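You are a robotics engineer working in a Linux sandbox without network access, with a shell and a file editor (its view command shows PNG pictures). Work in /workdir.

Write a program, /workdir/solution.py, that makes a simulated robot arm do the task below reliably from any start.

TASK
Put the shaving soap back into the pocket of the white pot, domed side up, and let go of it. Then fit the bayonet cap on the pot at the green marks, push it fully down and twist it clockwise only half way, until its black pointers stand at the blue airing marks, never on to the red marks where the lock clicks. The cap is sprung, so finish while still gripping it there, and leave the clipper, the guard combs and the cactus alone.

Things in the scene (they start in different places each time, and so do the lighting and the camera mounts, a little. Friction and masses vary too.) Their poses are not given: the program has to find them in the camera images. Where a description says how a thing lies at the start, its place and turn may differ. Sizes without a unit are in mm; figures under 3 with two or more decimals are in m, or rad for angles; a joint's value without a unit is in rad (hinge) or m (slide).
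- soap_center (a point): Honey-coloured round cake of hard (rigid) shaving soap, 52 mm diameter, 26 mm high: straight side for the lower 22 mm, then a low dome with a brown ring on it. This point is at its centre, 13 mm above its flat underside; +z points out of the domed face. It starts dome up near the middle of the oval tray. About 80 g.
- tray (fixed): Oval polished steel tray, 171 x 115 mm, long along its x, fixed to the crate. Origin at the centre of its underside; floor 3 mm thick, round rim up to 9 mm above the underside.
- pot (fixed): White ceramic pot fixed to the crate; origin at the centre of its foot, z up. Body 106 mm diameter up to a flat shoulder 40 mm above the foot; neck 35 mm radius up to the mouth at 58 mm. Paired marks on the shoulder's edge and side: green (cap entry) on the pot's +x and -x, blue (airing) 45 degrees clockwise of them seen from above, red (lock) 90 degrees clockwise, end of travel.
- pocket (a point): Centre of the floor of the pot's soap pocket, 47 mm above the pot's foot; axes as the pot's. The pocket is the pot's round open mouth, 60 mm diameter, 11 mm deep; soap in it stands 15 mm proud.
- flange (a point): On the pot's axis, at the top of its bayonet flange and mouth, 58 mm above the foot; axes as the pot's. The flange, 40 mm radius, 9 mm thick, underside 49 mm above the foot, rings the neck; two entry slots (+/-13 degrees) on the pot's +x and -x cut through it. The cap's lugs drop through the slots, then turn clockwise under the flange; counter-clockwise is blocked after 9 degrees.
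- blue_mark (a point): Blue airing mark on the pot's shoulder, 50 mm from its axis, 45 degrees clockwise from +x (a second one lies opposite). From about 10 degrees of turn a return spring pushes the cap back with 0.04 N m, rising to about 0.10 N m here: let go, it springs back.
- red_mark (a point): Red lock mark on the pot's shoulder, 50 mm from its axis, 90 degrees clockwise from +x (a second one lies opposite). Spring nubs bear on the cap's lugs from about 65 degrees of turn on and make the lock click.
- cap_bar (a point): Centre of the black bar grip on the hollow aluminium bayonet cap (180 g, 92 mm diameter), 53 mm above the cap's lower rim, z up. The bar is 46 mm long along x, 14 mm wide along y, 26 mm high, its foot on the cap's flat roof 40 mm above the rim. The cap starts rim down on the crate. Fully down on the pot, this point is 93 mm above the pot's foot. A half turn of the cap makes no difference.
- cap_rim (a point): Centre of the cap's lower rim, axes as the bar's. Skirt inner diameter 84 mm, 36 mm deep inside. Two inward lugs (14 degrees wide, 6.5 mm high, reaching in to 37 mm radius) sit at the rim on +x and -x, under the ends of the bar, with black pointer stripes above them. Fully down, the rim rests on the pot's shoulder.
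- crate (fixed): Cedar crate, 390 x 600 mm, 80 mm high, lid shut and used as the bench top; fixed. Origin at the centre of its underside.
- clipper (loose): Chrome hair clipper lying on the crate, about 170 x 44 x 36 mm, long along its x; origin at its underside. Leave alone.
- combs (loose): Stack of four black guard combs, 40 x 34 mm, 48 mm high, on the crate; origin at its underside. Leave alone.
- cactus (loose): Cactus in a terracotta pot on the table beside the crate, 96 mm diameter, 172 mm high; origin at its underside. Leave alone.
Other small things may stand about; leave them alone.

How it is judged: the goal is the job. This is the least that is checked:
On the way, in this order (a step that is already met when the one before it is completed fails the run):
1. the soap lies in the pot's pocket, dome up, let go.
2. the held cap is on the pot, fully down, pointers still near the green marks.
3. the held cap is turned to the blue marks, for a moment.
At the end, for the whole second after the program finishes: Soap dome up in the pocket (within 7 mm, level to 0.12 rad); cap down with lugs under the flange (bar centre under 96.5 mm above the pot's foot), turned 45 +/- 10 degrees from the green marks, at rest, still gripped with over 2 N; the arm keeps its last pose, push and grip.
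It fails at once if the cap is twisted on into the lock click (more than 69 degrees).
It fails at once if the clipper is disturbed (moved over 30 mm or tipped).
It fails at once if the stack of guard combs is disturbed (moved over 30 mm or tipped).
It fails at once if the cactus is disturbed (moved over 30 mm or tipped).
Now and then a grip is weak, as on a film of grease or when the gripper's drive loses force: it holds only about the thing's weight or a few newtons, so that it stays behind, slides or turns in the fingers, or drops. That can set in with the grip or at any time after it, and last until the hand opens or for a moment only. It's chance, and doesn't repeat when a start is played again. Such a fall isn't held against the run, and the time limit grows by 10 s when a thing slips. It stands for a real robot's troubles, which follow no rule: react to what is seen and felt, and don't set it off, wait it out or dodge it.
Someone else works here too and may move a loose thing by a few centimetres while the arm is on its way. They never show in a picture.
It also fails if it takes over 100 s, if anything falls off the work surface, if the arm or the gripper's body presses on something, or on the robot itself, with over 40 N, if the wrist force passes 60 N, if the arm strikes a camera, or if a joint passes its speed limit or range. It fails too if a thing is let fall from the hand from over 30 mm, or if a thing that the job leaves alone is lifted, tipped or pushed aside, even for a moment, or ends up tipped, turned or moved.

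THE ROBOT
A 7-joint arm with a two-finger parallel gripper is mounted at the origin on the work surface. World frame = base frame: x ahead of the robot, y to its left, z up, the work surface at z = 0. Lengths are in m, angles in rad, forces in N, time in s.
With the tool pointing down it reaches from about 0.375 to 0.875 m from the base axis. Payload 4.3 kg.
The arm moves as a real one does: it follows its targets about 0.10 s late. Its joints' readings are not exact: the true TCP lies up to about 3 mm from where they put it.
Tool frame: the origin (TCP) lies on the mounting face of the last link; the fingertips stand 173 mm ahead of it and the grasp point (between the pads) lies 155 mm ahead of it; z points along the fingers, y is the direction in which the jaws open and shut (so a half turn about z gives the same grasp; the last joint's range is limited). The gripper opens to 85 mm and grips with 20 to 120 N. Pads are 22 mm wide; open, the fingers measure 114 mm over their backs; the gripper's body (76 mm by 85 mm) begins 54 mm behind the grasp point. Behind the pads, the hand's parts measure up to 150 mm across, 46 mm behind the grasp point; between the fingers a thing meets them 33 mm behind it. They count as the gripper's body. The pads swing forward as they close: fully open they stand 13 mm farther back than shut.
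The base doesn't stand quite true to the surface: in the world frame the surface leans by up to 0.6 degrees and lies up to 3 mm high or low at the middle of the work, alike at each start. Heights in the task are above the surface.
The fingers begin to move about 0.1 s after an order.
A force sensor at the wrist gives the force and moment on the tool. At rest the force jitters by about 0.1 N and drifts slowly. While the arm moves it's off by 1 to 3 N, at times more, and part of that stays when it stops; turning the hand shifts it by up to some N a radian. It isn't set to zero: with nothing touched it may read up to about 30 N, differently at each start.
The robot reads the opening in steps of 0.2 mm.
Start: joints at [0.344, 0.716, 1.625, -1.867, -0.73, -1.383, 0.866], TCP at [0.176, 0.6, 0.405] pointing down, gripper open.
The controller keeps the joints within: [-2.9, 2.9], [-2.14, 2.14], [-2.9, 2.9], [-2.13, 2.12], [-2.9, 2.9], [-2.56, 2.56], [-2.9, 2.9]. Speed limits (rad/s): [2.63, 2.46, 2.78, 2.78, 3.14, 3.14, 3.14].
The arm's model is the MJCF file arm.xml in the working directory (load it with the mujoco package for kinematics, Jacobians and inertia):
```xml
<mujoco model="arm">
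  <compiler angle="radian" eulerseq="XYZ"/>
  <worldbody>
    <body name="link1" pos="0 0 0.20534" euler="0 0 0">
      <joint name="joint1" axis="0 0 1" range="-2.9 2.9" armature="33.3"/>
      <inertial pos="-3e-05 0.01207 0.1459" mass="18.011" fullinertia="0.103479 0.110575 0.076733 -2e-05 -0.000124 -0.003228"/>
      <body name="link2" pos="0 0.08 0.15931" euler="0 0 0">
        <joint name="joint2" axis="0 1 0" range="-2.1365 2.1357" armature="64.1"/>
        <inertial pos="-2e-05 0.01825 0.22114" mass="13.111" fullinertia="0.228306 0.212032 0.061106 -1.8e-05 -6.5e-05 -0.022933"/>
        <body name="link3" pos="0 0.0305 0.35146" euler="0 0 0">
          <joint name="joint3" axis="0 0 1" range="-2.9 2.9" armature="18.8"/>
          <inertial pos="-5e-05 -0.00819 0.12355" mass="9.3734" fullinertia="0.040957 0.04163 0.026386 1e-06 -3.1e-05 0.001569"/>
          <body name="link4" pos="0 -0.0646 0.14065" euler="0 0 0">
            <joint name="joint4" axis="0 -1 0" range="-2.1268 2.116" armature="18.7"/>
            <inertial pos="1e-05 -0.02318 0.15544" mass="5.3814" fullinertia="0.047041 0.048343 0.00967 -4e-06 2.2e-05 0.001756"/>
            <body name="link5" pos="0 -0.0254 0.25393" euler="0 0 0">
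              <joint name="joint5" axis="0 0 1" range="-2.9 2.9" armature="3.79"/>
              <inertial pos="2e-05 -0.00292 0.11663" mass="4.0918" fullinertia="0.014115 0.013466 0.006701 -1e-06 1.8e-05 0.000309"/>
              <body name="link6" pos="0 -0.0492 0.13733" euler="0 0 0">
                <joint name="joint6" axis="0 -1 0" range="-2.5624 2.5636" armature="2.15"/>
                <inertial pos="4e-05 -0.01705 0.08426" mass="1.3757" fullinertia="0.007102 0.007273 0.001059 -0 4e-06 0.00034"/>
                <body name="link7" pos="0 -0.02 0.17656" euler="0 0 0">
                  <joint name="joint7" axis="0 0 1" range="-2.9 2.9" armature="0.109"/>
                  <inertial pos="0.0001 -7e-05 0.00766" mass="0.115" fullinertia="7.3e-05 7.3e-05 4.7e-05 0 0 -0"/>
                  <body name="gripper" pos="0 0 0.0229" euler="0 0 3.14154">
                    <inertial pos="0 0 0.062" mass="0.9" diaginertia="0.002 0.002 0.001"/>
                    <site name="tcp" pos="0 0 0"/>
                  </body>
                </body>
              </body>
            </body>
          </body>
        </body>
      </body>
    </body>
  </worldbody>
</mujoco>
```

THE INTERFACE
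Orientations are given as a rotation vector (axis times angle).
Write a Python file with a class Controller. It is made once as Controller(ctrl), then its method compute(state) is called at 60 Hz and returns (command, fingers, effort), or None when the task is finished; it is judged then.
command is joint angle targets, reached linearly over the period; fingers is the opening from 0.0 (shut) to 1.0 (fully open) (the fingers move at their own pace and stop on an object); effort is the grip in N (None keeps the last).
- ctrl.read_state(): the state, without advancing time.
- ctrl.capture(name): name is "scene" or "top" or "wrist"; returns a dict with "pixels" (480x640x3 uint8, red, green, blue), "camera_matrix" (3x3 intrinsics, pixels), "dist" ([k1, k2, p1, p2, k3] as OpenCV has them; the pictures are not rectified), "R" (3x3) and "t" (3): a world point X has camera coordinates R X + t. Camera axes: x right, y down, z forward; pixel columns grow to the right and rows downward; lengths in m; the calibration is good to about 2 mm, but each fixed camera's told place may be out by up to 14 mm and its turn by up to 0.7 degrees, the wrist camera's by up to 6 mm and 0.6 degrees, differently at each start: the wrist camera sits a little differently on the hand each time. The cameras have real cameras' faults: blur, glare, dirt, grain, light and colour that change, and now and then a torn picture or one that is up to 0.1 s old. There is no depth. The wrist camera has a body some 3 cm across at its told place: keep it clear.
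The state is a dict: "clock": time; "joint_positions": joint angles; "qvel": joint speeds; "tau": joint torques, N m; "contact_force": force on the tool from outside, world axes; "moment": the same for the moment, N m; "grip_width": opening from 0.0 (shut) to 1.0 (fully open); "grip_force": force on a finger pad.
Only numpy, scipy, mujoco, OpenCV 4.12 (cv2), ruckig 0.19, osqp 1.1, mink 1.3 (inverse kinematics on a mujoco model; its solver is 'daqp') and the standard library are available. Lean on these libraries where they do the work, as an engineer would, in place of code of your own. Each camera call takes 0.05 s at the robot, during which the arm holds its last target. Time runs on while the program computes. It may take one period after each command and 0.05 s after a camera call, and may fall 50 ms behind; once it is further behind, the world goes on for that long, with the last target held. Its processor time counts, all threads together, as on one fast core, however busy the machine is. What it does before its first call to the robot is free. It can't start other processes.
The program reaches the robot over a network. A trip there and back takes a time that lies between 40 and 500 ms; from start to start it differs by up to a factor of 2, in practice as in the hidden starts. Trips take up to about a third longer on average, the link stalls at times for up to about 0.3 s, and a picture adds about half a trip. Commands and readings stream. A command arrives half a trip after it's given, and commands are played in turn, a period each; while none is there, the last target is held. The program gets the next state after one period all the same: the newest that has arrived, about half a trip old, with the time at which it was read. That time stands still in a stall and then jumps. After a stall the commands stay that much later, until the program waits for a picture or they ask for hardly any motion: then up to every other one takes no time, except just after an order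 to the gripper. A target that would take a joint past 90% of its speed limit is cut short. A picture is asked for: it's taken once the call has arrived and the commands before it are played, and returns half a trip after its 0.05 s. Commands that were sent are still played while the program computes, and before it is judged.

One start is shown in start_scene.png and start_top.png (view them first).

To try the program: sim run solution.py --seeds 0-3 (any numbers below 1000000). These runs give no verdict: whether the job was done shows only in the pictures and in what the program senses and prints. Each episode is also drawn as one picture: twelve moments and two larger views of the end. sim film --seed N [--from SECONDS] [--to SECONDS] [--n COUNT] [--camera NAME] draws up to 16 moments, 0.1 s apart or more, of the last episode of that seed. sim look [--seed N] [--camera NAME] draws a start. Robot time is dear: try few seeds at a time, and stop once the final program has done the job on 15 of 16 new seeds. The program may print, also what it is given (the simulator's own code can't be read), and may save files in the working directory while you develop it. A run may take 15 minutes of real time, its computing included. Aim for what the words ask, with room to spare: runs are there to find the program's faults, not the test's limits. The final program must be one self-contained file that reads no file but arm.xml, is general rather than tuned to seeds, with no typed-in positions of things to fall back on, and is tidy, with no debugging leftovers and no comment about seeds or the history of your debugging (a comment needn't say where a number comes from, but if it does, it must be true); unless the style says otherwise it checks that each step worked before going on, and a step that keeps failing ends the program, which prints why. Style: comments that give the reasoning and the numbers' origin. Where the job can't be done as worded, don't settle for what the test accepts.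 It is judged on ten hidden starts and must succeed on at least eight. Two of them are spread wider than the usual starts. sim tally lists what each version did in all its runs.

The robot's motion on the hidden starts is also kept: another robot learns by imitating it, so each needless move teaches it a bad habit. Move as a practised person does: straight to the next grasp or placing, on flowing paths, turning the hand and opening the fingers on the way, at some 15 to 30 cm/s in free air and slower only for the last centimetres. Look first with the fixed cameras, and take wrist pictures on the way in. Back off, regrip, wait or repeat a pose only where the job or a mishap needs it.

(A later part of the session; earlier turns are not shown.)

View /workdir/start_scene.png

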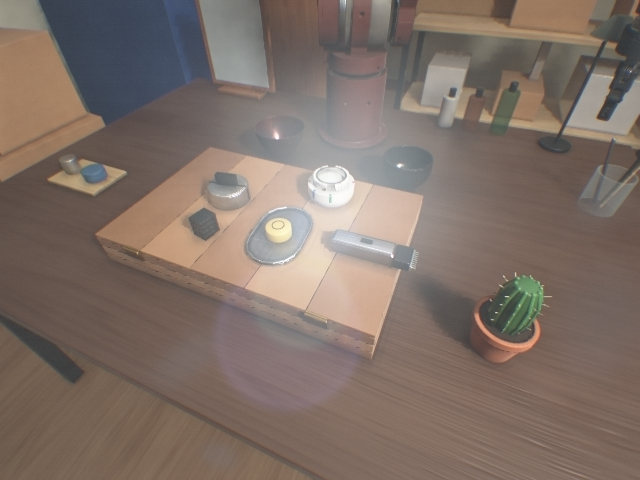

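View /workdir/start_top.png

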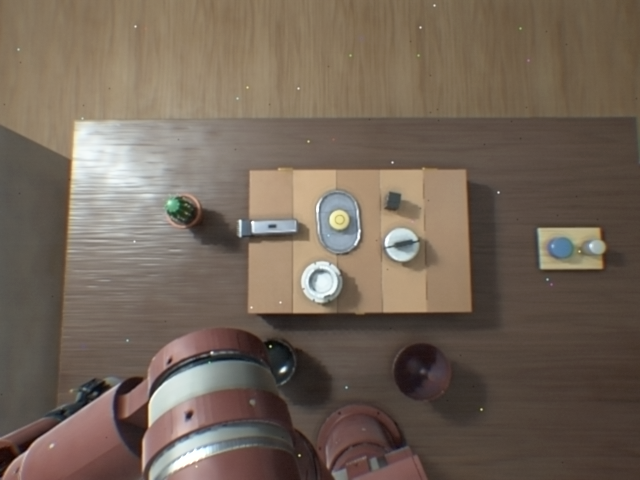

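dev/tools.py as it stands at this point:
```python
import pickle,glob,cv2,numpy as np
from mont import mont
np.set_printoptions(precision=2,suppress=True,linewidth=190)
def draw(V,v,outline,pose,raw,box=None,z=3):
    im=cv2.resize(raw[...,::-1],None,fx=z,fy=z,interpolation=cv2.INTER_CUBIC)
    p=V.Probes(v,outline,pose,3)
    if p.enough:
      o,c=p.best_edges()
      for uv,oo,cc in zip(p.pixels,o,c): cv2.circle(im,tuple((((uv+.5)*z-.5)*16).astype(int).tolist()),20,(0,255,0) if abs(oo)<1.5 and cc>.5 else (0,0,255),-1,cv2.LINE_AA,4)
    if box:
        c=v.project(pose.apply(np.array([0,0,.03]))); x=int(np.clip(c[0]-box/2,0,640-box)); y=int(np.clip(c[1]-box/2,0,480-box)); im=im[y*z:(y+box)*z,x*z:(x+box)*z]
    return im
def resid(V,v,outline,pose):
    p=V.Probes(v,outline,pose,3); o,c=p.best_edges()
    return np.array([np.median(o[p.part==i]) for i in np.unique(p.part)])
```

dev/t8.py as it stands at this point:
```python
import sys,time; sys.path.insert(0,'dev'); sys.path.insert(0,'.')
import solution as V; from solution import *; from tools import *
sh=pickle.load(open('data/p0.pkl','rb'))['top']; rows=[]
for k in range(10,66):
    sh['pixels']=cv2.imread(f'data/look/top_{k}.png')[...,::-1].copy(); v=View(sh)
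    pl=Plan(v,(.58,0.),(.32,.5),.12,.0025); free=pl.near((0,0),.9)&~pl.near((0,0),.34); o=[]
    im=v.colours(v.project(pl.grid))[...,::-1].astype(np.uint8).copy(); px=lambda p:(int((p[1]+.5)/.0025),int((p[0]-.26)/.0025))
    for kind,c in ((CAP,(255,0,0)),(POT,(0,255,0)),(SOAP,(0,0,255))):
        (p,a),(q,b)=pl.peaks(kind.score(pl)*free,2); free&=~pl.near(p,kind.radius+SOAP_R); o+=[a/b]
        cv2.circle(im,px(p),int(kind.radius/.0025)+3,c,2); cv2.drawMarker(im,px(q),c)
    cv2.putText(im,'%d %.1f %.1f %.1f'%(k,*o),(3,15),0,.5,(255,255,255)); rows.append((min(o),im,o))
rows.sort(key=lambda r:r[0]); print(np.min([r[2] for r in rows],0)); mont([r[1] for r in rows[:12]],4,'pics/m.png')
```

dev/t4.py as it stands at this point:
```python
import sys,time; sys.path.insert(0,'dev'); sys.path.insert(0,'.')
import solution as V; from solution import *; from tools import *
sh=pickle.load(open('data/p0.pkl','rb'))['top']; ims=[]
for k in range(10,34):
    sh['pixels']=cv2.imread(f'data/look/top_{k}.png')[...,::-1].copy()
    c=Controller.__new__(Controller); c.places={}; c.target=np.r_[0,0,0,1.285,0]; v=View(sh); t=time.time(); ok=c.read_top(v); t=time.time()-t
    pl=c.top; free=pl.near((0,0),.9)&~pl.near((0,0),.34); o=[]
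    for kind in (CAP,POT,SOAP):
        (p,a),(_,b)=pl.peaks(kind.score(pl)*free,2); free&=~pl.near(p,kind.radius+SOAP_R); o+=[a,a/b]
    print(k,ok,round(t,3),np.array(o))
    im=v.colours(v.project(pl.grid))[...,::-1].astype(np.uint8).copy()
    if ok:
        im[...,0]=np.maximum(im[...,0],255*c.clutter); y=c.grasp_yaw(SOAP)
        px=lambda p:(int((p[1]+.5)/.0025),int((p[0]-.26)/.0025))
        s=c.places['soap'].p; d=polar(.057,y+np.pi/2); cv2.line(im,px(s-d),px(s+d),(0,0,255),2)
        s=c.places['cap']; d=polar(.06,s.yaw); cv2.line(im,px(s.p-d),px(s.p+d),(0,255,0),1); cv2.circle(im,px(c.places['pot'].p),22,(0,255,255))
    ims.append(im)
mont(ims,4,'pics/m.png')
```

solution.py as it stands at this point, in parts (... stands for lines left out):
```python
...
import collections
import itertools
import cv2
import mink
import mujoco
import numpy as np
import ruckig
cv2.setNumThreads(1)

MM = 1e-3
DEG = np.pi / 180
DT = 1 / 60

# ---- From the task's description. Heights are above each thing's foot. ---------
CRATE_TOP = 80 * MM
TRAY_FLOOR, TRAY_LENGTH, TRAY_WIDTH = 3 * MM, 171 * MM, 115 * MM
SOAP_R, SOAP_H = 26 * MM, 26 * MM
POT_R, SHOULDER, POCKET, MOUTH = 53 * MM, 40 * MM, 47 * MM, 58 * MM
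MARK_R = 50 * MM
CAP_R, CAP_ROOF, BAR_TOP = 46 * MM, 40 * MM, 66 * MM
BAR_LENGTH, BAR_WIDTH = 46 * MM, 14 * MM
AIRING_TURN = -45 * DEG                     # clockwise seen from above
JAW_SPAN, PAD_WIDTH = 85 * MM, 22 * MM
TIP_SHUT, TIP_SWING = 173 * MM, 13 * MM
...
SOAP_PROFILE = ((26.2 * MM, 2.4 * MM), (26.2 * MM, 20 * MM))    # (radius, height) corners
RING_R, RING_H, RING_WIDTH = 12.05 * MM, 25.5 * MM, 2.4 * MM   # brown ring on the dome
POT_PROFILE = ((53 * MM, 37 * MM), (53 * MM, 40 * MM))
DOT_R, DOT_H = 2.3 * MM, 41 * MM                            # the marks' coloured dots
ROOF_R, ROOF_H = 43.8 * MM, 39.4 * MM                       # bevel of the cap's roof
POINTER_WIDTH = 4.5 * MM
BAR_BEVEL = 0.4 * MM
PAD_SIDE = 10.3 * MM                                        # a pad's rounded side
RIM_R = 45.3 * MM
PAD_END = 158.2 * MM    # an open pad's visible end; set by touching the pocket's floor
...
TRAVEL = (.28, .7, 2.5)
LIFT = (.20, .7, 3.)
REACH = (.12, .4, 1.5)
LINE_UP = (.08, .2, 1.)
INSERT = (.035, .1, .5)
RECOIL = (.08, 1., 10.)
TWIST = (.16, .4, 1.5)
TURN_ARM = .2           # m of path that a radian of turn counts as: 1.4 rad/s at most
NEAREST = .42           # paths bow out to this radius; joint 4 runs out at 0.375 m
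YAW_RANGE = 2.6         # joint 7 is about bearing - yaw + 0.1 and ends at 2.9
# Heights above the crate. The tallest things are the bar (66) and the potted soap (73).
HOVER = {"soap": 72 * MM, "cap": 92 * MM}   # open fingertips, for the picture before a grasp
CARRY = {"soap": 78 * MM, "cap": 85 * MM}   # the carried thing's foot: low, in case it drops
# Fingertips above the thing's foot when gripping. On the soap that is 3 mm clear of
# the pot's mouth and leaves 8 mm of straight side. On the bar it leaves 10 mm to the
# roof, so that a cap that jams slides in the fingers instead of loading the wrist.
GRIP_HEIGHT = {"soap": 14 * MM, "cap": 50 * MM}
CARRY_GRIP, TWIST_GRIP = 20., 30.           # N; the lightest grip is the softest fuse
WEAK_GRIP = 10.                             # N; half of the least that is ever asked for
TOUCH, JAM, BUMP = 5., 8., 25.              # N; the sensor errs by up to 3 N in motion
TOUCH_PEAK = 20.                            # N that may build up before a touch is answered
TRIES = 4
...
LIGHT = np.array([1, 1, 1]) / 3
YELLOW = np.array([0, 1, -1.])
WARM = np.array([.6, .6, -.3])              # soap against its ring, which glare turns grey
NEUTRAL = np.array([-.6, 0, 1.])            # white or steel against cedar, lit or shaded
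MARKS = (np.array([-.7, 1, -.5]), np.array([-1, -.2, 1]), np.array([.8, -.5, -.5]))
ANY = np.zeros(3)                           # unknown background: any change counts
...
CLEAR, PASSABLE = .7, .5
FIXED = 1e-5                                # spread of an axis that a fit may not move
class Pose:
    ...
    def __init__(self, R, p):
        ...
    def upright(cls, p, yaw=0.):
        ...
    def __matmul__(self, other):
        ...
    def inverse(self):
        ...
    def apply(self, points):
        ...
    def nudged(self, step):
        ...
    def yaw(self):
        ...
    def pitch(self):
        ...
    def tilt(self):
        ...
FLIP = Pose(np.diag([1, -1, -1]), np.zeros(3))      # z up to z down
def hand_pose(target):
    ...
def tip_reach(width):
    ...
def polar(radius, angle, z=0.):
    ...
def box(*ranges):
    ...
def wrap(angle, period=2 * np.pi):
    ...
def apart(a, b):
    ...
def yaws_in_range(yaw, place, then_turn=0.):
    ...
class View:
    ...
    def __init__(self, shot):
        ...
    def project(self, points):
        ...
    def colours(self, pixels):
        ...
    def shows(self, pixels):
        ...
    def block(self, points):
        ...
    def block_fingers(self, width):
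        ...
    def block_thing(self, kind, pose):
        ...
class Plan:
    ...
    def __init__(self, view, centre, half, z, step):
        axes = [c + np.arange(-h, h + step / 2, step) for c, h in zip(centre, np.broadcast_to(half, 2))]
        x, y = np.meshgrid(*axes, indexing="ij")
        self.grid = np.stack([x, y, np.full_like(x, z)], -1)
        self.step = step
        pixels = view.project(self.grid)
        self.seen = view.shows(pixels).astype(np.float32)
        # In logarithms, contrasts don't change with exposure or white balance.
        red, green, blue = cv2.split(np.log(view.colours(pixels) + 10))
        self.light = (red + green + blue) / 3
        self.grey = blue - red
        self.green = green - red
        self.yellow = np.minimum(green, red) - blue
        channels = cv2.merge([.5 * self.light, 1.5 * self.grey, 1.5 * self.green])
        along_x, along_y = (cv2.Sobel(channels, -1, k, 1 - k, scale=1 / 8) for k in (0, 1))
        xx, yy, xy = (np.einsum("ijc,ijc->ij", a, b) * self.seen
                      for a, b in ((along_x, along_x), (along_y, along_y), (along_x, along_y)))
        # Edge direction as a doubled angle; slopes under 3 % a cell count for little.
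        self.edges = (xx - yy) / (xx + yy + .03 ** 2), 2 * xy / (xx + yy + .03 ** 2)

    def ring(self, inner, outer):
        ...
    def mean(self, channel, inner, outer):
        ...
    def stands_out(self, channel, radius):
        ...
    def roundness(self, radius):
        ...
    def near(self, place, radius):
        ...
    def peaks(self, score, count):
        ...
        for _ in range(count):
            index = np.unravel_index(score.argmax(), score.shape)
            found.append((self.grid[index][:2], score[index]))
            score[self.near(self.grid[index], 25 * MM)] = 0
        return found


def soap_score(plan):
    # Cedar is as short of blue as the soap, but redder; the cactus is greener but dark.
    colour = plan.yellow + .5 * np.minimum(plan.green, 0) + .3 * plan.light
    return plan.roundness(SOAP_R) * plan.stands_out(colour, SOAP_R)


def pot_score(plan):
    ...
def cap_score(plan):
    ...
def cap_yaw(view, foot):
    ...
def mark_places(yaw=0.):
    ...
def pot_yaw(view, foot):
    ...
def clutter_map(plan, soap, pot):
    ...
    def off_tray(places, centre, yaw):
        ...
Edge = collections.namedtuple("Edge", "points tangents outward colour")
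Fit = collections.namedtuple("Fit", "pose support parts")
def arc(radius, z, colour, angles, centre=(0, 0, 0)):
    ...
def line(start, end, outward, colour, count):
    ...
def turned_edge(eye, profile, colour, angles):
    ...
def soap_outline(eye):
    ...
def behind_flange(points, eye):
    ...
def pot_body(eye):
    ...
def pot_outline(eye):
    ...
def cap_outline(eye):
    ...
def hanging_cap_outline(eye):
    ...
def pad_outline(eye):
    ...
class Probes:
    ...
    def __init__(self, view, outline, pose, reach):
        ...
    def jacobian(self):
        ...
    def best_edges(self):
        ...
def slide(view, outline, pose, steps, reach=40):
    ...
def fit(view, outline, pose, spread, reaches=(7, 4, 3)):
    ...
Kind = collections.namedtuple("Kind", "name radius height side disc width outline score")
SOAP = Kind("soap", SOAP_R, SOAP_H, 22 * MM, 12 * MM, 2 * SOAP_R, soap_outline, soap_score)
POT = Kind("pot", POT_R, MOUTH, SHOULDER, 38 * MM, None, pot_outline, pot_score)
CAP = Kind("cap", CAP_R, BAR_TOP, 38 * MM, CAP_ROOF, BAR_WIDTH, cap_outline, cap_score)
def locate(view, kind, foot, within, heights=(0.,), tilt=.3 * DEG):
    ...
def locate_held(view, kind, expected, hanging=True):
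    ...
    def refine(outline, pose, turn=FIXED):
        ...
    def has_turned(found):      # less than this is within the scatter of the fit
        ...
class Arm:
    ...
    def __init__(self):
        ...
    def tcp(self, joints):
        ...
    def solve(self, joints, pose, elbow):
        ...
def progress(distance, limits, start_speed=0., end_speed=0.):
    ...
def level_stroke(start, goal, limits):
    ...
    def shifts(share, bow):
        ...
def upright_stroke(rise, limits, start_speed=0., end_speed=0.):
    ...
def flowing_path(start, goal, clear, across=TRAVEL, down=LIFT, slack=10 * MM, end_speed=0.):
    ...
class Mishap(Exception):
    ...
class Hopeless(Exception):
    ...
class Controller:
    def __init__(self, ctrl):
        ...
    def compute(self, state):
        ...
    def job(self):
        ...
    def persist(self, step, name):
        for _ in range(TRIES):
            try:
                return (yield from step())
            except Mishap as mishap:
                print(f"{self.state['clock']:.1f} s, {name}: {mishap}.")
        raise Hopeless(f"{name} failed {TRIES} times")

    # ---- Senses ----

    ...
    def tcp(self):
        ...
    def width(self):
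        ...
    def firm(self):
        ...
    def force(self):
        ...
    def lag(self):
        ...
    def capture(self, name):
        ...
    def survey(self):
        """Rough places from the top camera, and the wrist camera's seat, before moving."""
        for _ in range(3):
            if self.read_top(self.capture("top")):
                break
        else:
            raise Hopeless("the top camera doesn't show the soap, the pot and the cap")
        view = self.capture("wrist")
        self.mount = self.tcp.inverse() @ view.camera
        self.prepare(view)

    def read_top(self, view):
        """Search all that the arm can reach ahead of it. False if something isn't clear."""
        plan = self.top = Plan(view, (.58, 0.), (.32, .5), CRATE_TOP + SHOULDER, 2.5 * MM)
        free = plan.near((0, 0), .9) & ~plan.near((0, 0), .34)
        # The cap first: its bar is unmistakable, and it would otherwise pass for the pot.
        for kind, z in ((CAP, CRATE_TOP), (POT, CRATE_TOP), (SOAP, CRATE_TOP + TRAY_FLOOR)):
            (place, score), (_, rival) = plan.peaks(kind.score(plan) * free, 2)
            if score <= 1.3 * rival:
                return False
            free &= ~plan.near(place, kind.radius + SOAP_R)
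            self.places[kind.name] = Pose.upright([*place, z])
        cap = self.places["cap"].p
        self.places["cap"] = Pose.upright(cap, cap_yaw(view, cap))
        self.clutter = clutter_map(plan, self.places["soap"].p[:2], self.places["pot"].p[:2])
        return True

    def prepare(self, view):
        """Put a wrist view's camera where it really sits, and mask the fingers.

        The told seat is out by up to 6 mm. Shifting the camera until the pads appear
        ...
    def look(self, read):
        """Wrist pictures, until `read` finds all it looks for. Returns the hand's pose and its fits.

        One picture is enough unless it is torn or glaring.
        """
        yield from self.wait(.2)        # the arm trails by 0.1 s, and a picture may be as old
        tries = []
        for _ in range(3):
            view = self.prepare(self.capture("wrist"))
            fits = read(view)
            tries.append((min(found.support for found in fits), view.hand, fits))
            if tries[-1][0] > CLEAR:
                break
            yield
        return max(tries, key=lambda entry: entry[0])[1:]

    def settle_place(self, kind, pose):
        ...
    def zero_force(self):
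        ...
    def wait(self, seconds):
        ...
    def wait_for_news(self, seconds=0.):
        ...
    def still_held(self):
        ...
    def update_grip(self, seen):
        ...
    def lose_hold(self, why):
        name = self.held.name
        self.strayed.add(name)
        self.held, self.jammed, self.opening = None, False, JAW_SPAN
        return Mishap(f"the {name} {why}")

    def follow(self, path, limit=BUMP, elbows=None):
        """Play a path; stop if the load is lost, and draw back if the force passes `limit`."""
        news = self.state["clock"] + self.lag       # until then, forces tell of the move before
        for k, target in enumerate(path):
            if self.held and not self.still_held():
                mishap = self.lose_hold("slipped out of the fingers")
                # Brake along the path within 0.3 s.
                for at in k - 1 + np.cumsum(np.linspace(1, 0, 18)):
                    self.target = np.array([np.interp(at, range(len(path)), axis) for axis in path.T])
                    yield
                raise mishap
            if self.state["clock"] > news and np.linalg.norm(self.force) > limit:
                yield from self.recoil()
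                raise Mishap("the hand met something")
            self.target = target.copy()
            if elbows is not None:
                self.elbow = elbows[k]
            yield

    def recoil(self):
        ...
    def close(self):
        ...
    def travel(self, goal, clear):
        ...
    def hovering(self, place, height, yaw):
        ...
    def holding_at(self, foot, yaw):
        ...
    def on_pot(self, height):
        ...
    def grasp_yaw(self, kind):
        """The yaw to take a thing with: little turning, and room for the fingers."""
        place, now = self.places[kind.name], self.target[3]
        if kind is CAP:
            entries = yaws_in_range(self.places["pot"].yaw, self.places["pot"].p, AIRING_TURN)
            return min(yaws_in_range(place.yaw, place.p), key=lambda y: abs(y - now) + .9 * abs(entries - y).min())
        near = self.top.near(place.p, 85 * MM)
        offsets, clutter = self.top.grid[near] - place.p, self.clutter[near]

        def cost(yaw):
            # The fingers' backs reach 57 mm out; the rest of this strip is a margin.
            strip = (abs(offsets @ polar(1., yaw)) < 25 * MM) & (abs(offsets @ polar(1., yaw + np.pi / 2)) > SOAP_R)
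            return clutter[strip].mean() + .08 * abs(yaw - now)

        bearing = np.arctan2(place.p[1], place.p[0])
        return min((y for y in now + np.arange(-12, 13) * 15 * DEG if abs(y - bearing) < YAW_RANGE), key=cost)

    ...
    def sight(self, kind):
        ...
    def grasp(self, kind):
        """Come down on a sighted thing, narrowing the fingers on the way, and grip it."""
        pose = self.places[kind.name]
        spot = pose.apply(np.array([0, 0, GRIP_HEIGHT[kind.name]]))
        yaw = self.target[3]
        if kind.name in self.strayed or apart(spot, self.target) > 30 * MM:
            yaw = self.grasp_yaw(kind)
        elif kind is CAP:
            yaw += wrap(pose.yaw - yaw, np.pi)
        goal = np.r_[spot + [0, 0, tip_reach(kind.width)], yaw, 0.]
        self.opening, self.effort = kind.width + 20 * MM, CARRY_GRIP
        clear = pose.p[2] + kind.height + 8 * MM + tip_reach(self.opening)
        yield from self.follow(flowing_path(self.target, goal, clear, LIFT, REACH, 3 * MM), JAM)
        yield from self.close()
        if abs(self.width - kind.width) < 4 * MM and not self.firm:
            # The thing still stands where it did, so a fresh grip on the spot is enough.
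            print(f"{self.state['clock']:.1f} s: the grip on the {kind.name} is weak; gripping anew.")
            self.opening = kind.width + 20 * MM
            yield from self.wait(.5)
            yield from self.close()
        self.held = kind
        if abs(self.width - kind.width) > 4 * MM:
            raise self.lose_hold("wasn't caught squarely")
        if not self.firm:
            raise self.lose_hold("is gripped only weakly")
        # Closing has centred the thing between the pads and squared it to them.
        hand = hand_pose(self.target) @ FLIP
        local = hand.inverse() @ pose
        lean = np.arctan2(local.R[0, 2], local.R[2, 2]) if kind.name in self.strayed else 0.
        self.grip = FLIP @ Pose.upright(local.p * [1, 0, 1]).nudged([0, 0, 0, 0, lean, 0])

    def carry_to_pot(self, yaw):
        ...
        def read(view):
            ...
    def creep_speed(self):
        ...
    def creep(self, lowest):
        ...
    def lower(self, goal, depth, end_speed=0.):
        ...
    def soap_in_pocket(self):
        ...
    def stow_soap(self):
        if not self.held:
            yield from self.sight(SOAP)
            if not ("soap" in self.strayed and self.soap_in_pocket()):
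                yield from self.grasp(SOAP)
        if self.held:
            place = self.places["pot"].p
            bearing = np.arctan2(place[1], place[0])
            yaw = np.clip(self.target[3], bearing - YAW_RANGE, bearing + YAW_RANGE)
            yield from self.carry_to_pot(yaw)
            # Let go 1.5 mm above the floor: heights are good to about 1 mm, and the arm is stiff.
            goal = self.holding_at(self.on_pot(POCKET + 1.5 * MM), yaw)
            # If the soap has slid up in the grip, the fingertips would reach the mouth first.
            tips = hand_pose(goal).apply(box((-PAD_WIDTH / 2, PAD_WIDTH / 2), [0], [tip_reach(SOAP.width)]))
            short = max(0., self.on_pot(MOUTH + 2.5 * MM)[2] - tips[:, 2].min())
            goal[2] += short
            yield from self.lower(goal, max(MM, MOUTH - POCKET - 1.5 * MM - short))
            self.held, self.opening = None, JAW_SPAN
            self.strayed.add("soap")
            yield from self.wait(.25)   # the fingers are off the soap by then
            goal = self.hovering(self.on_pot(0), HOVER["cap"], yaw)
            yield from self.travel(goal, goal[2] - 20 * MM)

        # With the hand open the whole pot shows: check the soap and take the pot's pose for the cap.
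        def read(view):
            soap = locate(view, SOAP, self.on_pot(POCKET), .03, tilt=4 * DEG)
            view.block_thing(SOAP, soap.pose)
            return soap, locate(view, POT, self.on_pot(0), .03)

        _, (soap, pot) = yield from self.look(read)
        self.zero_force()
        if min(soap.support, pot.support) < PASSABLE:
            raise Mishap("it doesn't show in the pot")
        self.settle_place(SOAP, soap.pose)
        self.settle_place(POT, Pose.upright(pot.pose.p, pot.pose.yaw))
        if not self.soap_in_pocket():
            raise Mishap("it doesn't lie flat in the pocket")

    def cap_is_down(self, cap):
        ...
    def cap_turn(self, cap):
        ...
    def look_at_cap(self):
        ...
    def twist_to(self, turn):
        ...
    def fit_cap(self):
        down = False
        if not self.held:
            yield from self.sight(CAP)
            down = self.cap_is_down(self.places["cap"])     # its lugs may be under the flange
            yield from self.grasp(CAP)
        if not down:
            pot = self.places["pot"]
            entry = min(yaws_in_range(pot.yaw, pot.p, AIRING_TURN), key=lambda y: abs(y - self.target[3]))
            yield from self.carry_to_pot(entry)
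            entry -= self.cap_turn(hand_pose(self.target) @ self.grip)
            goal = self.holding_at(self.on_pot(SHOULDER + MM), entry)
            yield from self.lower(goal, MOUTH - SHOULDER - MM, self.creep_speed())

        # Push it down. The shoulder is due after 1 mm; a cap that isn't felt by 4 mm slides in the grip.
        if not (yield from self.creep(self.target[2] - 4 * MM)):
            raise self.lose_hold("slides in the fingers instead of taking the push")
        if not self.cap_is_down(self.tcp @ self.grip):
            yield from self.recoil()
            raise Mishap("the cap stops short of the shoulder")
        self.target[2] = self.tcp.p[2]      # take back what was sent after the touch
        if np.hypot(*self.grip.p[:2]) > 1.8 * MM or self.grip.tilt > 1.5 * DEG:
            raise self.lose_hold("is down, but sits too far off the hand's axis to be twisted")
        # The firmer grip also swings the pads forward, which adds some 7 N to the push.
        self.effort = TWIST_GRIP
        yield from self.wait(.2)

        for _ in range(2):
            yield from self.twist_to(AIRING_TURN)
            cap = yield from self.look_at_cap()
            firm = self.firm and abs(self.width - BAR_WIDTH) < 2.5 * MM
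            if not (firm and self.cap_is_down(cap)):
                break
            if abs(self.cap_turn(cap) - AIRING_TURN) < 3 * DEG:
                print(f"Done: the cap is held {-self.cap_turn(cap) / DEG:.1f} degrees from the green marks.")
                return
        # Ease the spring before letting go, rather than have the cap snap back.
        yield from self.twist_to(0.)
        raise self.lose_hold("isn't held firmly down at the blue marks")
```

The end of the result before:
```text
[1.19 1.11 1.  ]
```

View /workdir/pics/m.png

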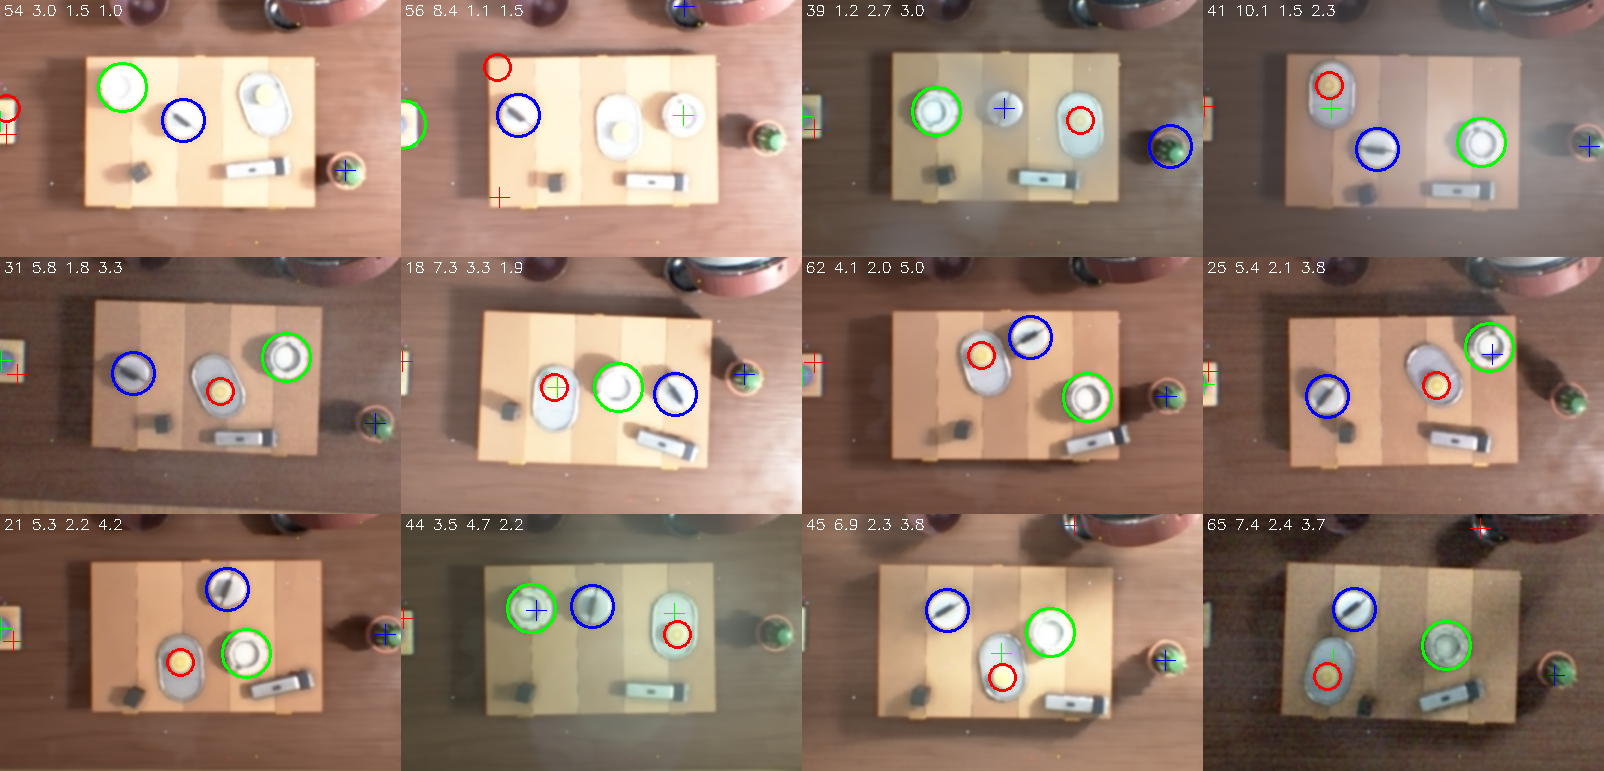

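```bash
cd /workdir; for s in 54 56 39 41 31 18 62 25 21 44 45 65 11 13 32 27; do p=$(sim look --seed $s --camera scene | awk '{print $2}'); mv $p data/look/scene_$s.png; done
python - <<'E'
import pickle,glob,numpy as np
np.set_printoptions(precision=4,suppress=True)
for f in glob.glob('/workdir/data/p1*')+glob.glob('/workdir/data/r_*')[:3]:
    for s in pickle.load(open(f,'rb'))['shots'][:2]:
        if s['cam']!='wrist': print(s['cam'],-s['R'].T@s['t'],s['R'][2])
s=open('/workdir/solution.py').read()
def rep(a,b):
    global s
    assert a in s,a
    s=s.replace(a,b)
rep("CRATE_TOP = 80 * MM\n","CRATE_TOP, CRATE_SIZE = 80 * MM, np.array([390, 600]) * MM\n")
rep("def soap_score(plan):",'''def on_crate(view, plan):
    """Which cells of a plan lie well inside the crate: a pale rectangle on the dark table."""
    lid = Plan(view, (.58, 0.), (.42, .6), CRATE_TOP, 8 * MM)
    offsets = lid.grid[:81, :101, :2] - lid.grid[40, 50, :2]

    def inset(offsets, yaw):
        local = offsets @ Pose.upright(np.zeros(3), yaw).R[:2, :2]
        return (CRATE_SIZE / 2 - abs(local)).min(-1)

    guesses = []
    for yaw in np.arange(-24, 25, 3) * DEG:
        depth = inset(offsets, yaw)
        kernel = np.sign(depth) * (abs(depth) < 30 * MM)
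        kernel[kernel < 0] *= (kernel > 0).sum() / (kernel < 0).sum()
        (centre, score), = lid.peaks(cv2.filter2D(lid.light, -1, kernel), 1)
        guesses.append((score, centre, yaw))
    _, centre, yaw = max(guesses, key=lambda guess: guess[0])
    return inset(plan.grid[..., :2] - centre, yaw) > 20 * MM


def soap_score(plan):''')
open('/workdir/solution.py','w').write(s)
E
cat > dev/t8.py <<'E'
import sys,time,os; sys.path.insert(0,'dev'); sys.path.insert(0,'.')
import solution as V; from solution import *; from tools import *
cam=sys.argv[1]
sh=pickle.load(open('data/p0.pkl','rb'))[cam]; rows=[]
for k in range(10,66):
    if not os.path.exists(f'data/look/{cam}_{k}.png'): continue
    sh['pixels']=cv2.imread(f'data/look/{cam}_{k}.png')[...,::-1].copy(); v=View(sh)
    pl=Plan(v,(.58,0.),(.32,.5),.12,.0025); t=time.time(); free=on_crate(v,pl); t=time.time()-t; o=[]
    im=v.colours(v.project(pl.grid))[...,::-1].astype(np.uint8).copy(); px=lambda p:(int((p[1]+.5)/.0025),int((p[0]-.26)/.0025)); im[~free]//=2
    for kind,c in ((CAP,(255,0,0)),(POT,(0,255,0)),(SOAP,(0,0,255))):
        (p,a),(q,b)=pl.peaks(kind.score(pl)*free,2); free&=~pl.near(p,kind.radius+SOAP_R); o+=[a/b]
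        cv2.circle(im,px(p),int(kind.radius/.0025)+3,c,2); cv2.drawMarker(im,px(q),c)
    cv2.putText(im,'%d %.1f %.1f %.1f'%(k,*o),(3,15),0,.5,(255,255,255)); rows.append((min(o),im,o))
rows.sort(key=lambda r:r[0]); print(np.min([r[2] for r in rows],0),t); mont([r[1] for r in rows[:16]],4,'pics/m_%s.png'%cam)
E
python dev/t8.py top; python dev/t8.py scene
```

View /workdir/pics/m_top.png

View /workdir/pics/m_scene.png

```text
top [0.4514 0.1179 1.2721] [ 0.1085  0.0137 -0.994 ]
scene [1.0236 0.3308 0.5744] [-0.6595 -0.3008 -0.6889]
top [0.4862 0.1136 1.2688] [ 0.0699 -0.     -0.9976]
scene [1.0338 0.3244 0.5775] [-0.6374 -0.271  -0.7213]
top [0.4605 0.1292 1.2695] [ 0.1012  0.0101 -0.9948]
top [0.4523 0.1047 1.2644] [ 0.1188  0.0171 -0.9928]
top [0.4786 0.1328 1.2597] [ 0.0774 -0.0077 -0.997 ]
[2.19 1.47 1.4 ] 0.06833958625793457
[1.72 1.01 1.1 ] 0.07388830184936523
```

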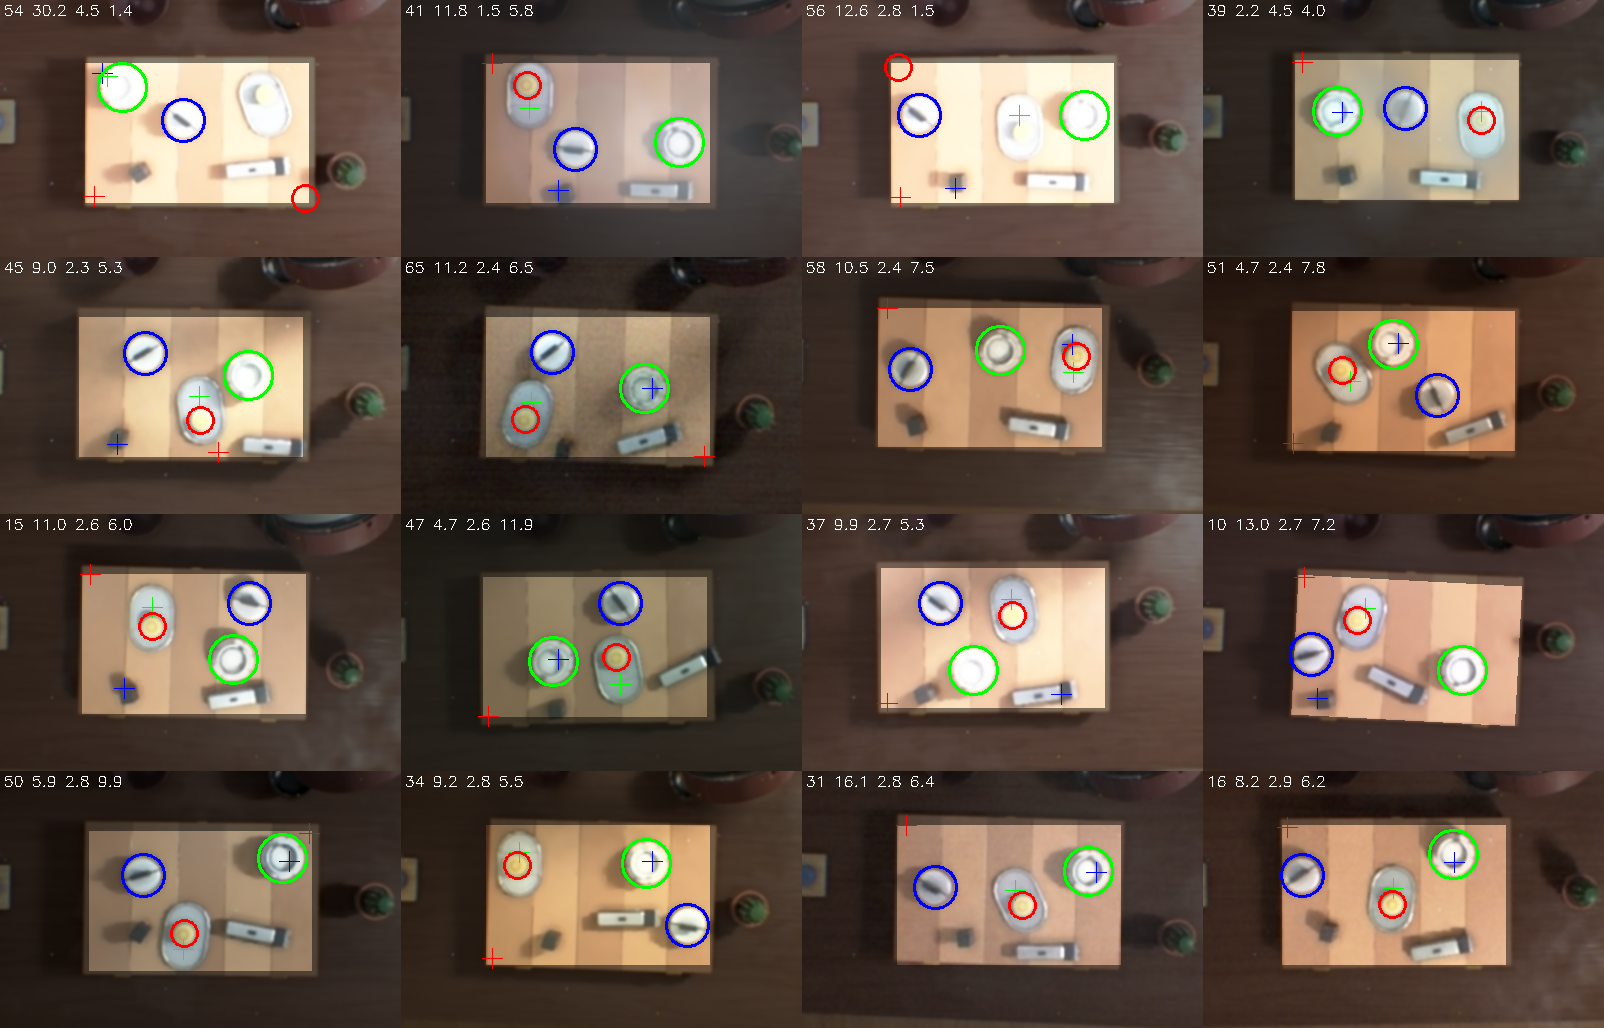

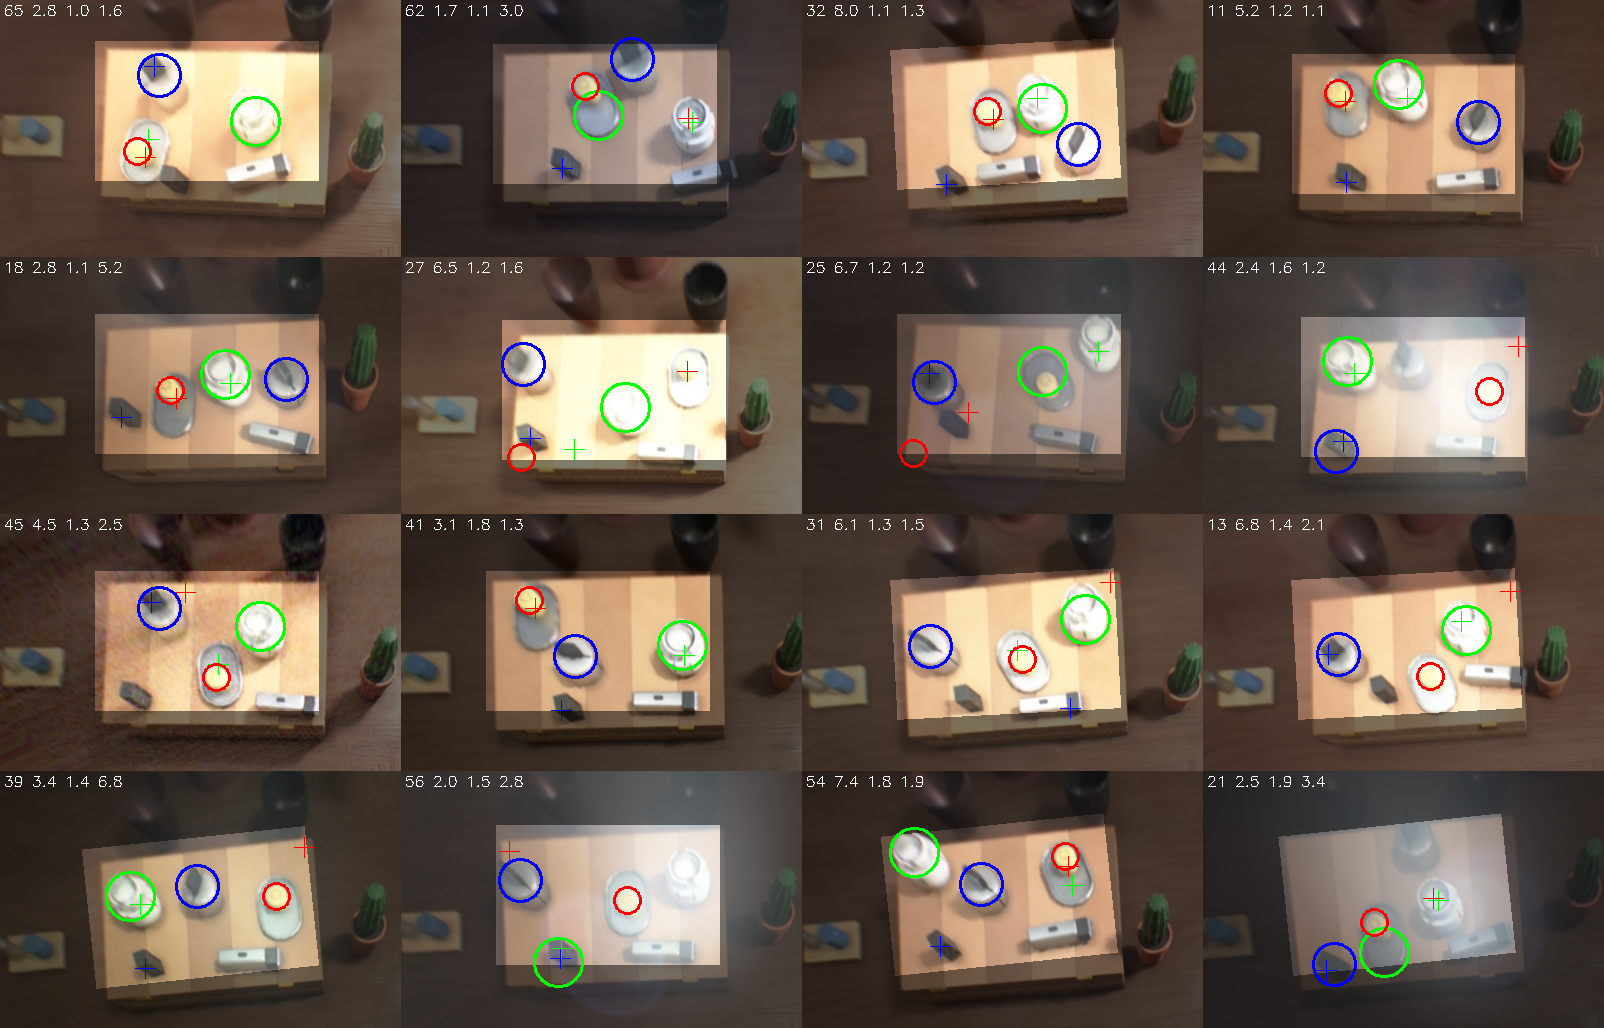

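```bash
cd /workdir; python - <<'E'
s=open('/workdir/solution.py').read()
def rep(a,b):
    global s
    assert a in s,a
    s=s.replace(a,b)
def between(a,b,new):
    global s
    i=s.index(a); j=s.index(b,i); s=s[:i]+new+s[j:]
rep("def on_crate(view, plan):","def crate_inset(view, plan):")
rep('"""Which cells of a plan lie well inside the crate: a pale rectangle on the dark table."""','"""How far each cell of a plan lies inside the crate, a pale rectangle on the dark table."""')
rep("return inset(plan.grid[..., :2] - centre, yaw) > 20 * MM","return inset(plan.grid[..., :2] - centre, yaw)")
rep("""slopes under 3 % a cell count for little.
        self.edges = (xx - yy) / (xx + yy + .03 ** 2), 2 * xy / (xx + yy + .03 ** 2)""","""slopes under 1.5 % a cell count for little.
        self.edges = (xx - yy) / (xx + yy + .015 ** 2), 2 * xy / (xx + yy + .015 ** 2)""")
between("        for _ in range(3):\n            if self.read_top","        view = self.capture(\"wrist\")",'''        # A torn picture is worth taking again. A doubtful find is still tried: the wrist camera checks it.
        for _ in range(3):
            margin = self.read_top(self.capture("top"))
            if margin > 1.5:
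                break
        if margin <= 1:
            raise Hopeless("the top camera doesn't show the soap, the pot and the cap")
''')
between("    def read_top","        cap = self.places[\"cap\"].p",'''    def read_top(self, view):
        """Find the three things on the crate. Returns the least ratio of a find to its runner-up."""
        plan = self.top = Plan(view, (.58, 0.), (.32, .5), CRATE_TOP + SHOULDER, 2.5 * MM)
        inset = crate_inset(view, plan)
        free, margins = inset > 20 * MM, []
        # At the start there is steel all round the soap, and the tray keeps it off the crate's edge.
        steel = plan.mean(plan.grey, SOAP_R + 5 * MM, SOAP_R + 20 * MM) - np.median(plan.grey[free])
        in_tray = steel.clip(0) * (inset > 35 * MM)
        # The pot last: the tray and the cap are pale and round as well.
        for kind, z, where in ((SOAP, TRAY_FLOOR, in_tray), (CAP, 0, 1), (POT, 0, 1)):
            (place, score), (_, rival) = plan.peaks(kind.score(plan) * where * free, 2)
            margins.append(score / (rival + 1e-9))
            free &= ~plan.near(place, 80 * MM)
            self.places[kind.name] = Pose.upright([*place, CRATE_TOP + z])
''')
rep("""self.places["pot"].p[:2])
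        return True""","""self.places["pot"].p[:2])
        return min(margins)""")
# recovery paths
rep('''news = self.state["clock"] + self.lag       # until''','''news = self.state["clock"] + self.lag + .15     # until''')
rep('''                print(f"{self.state['clock']:.1f} s, {name}: {mishap}.")
''','''                print(f"{self.state['clock']:.1f} s, {name}: {mishap}.")
            if not self.held and self.width < JAW_SPAN - MM:
                self.opening = JAW_SPAN
                yield from self.wait(RELEASE_TIME)
''')
rep("yield from self.wait(.25)   # the fingers are off the soap by then","yield from self.wait(RELEASE_TIME)")
rep("TRIES = 4","RELEASE_TIME = .25                          # s from the order until the pads are clear\nTRIES = 5")
rep("self.held, self.jammed, self.opening = None, False, JAW_SPAN","self.held, self.jammed = None, False")
rep("if tries[-1][0] > CLEAR:","if tries[-1][0] > CLEAR or (self.held and not self.still_held()):")
rep('"cap": 85 * MM}','"cap": 88 * MM}')
rep("""            return min(yaws_in_range(place.yaw, place.p), key=lambda y: abs(y - now) + .9 * abs(entries - y).min())""","""            twins = yaws_in_range(place.yaw, place.p, AIRING_TURN if self.cap_is_down(place) else 0.)
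            return min(twins, key=lambda y: abs(y - now) + .9 * abs(entries - y).min())""")
rep('''        if np.hypot(*self.grip.p[:2]) > 1.8''','''        if not self.firm:
            raise self.lose_hold("is down, but gripped too weakly to be twisted")
        if np.hypot(*self.grip.p[:2]) > 1.8''')
open('/workdir/solution.py','w').write(s)
E
cat > dev/t4.py <<'E'
import sys,time; sys.path.insert(0,'dev'); sys.path.insert(0,'.')
import solution as V; from solution import *; from tools import *
sh=pickle.load(open('data/p0.pkl','rb'))['top']; rows=[]; bad=0; n=0
def run(img):
    sh['pixels']=img; c=Controller.__new__(Controller); c.places={}; c.target=np.r_[0,0,0,1.285,0]; v=View(sh); return c,v,c.read_top(v)
for k in range(10,66):
    img=cv2.imread(f'data/look/top_{k}.png')[...,::-1].copy(); t=time.time(); c,v,m=run(img); t=time.time()-t; pl=c.top
    im=v.colours(v.project(pl.grid))[...,::-1].astype(np.uint8).copy()
    im[...,0]=np.maximum(im[...,0],255*c.clutter); y=c.grasp_yaw(SOAP)
    px=lambda p:(int((p[1]+.5)/.0025),int((p[0]-.26)/.0025))
    s=c.places['soap'].p; d=polar(.057,y+np.pi/2); cv2.line(im,px(s-d),px(s+d),(0,0,255),2)
    s=c.places['cap']; d=polar(.06,s.yaw); cv2.line(im,px(s.p-d),px(s.p+d),(0,255,0),1); cv2.circle(im,px(c.places['pot'].p),22,(0,160,0),2)
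    cv2.putText(im,'%d %.1f'%(k,m),(3,15),0,.5,(255,255,255)); rows.append((m,im))
    rng=np.random.default_rng(k)
    for nm,j in (('bright',img*1.25),('dark',img*.4+rng.normal(0,4,img.shape)),('blur',cv2.GaussianBlur(img,(0,0),2)),('veil',img*.4+140+rng.normal(0,2,img.shape))):
        c2,_,m2=run(np.clip(j,0,255).astype(np.uint8)); n+=1
        e=[kk for kk in c.places if apart(c.places[kk].p,c2.places[kk].p)>.015]
        if e: bad+=1; print(k,nm,e,round(m2,2))
print(bad,n,t); rows.sort(key=lambda r:r[0]); mont([r[1] for r in rows[:16]],4,'pics/m.png')
E
python dev/t4.py
```

View /workdir/pics/m.png

```text
18 bright ['soap', 'cap'] 1.36
54 bright ['soap'] 1.47
56 bright ['soap', 'pot'] 1.47
3 224 0.27076005935668945
```

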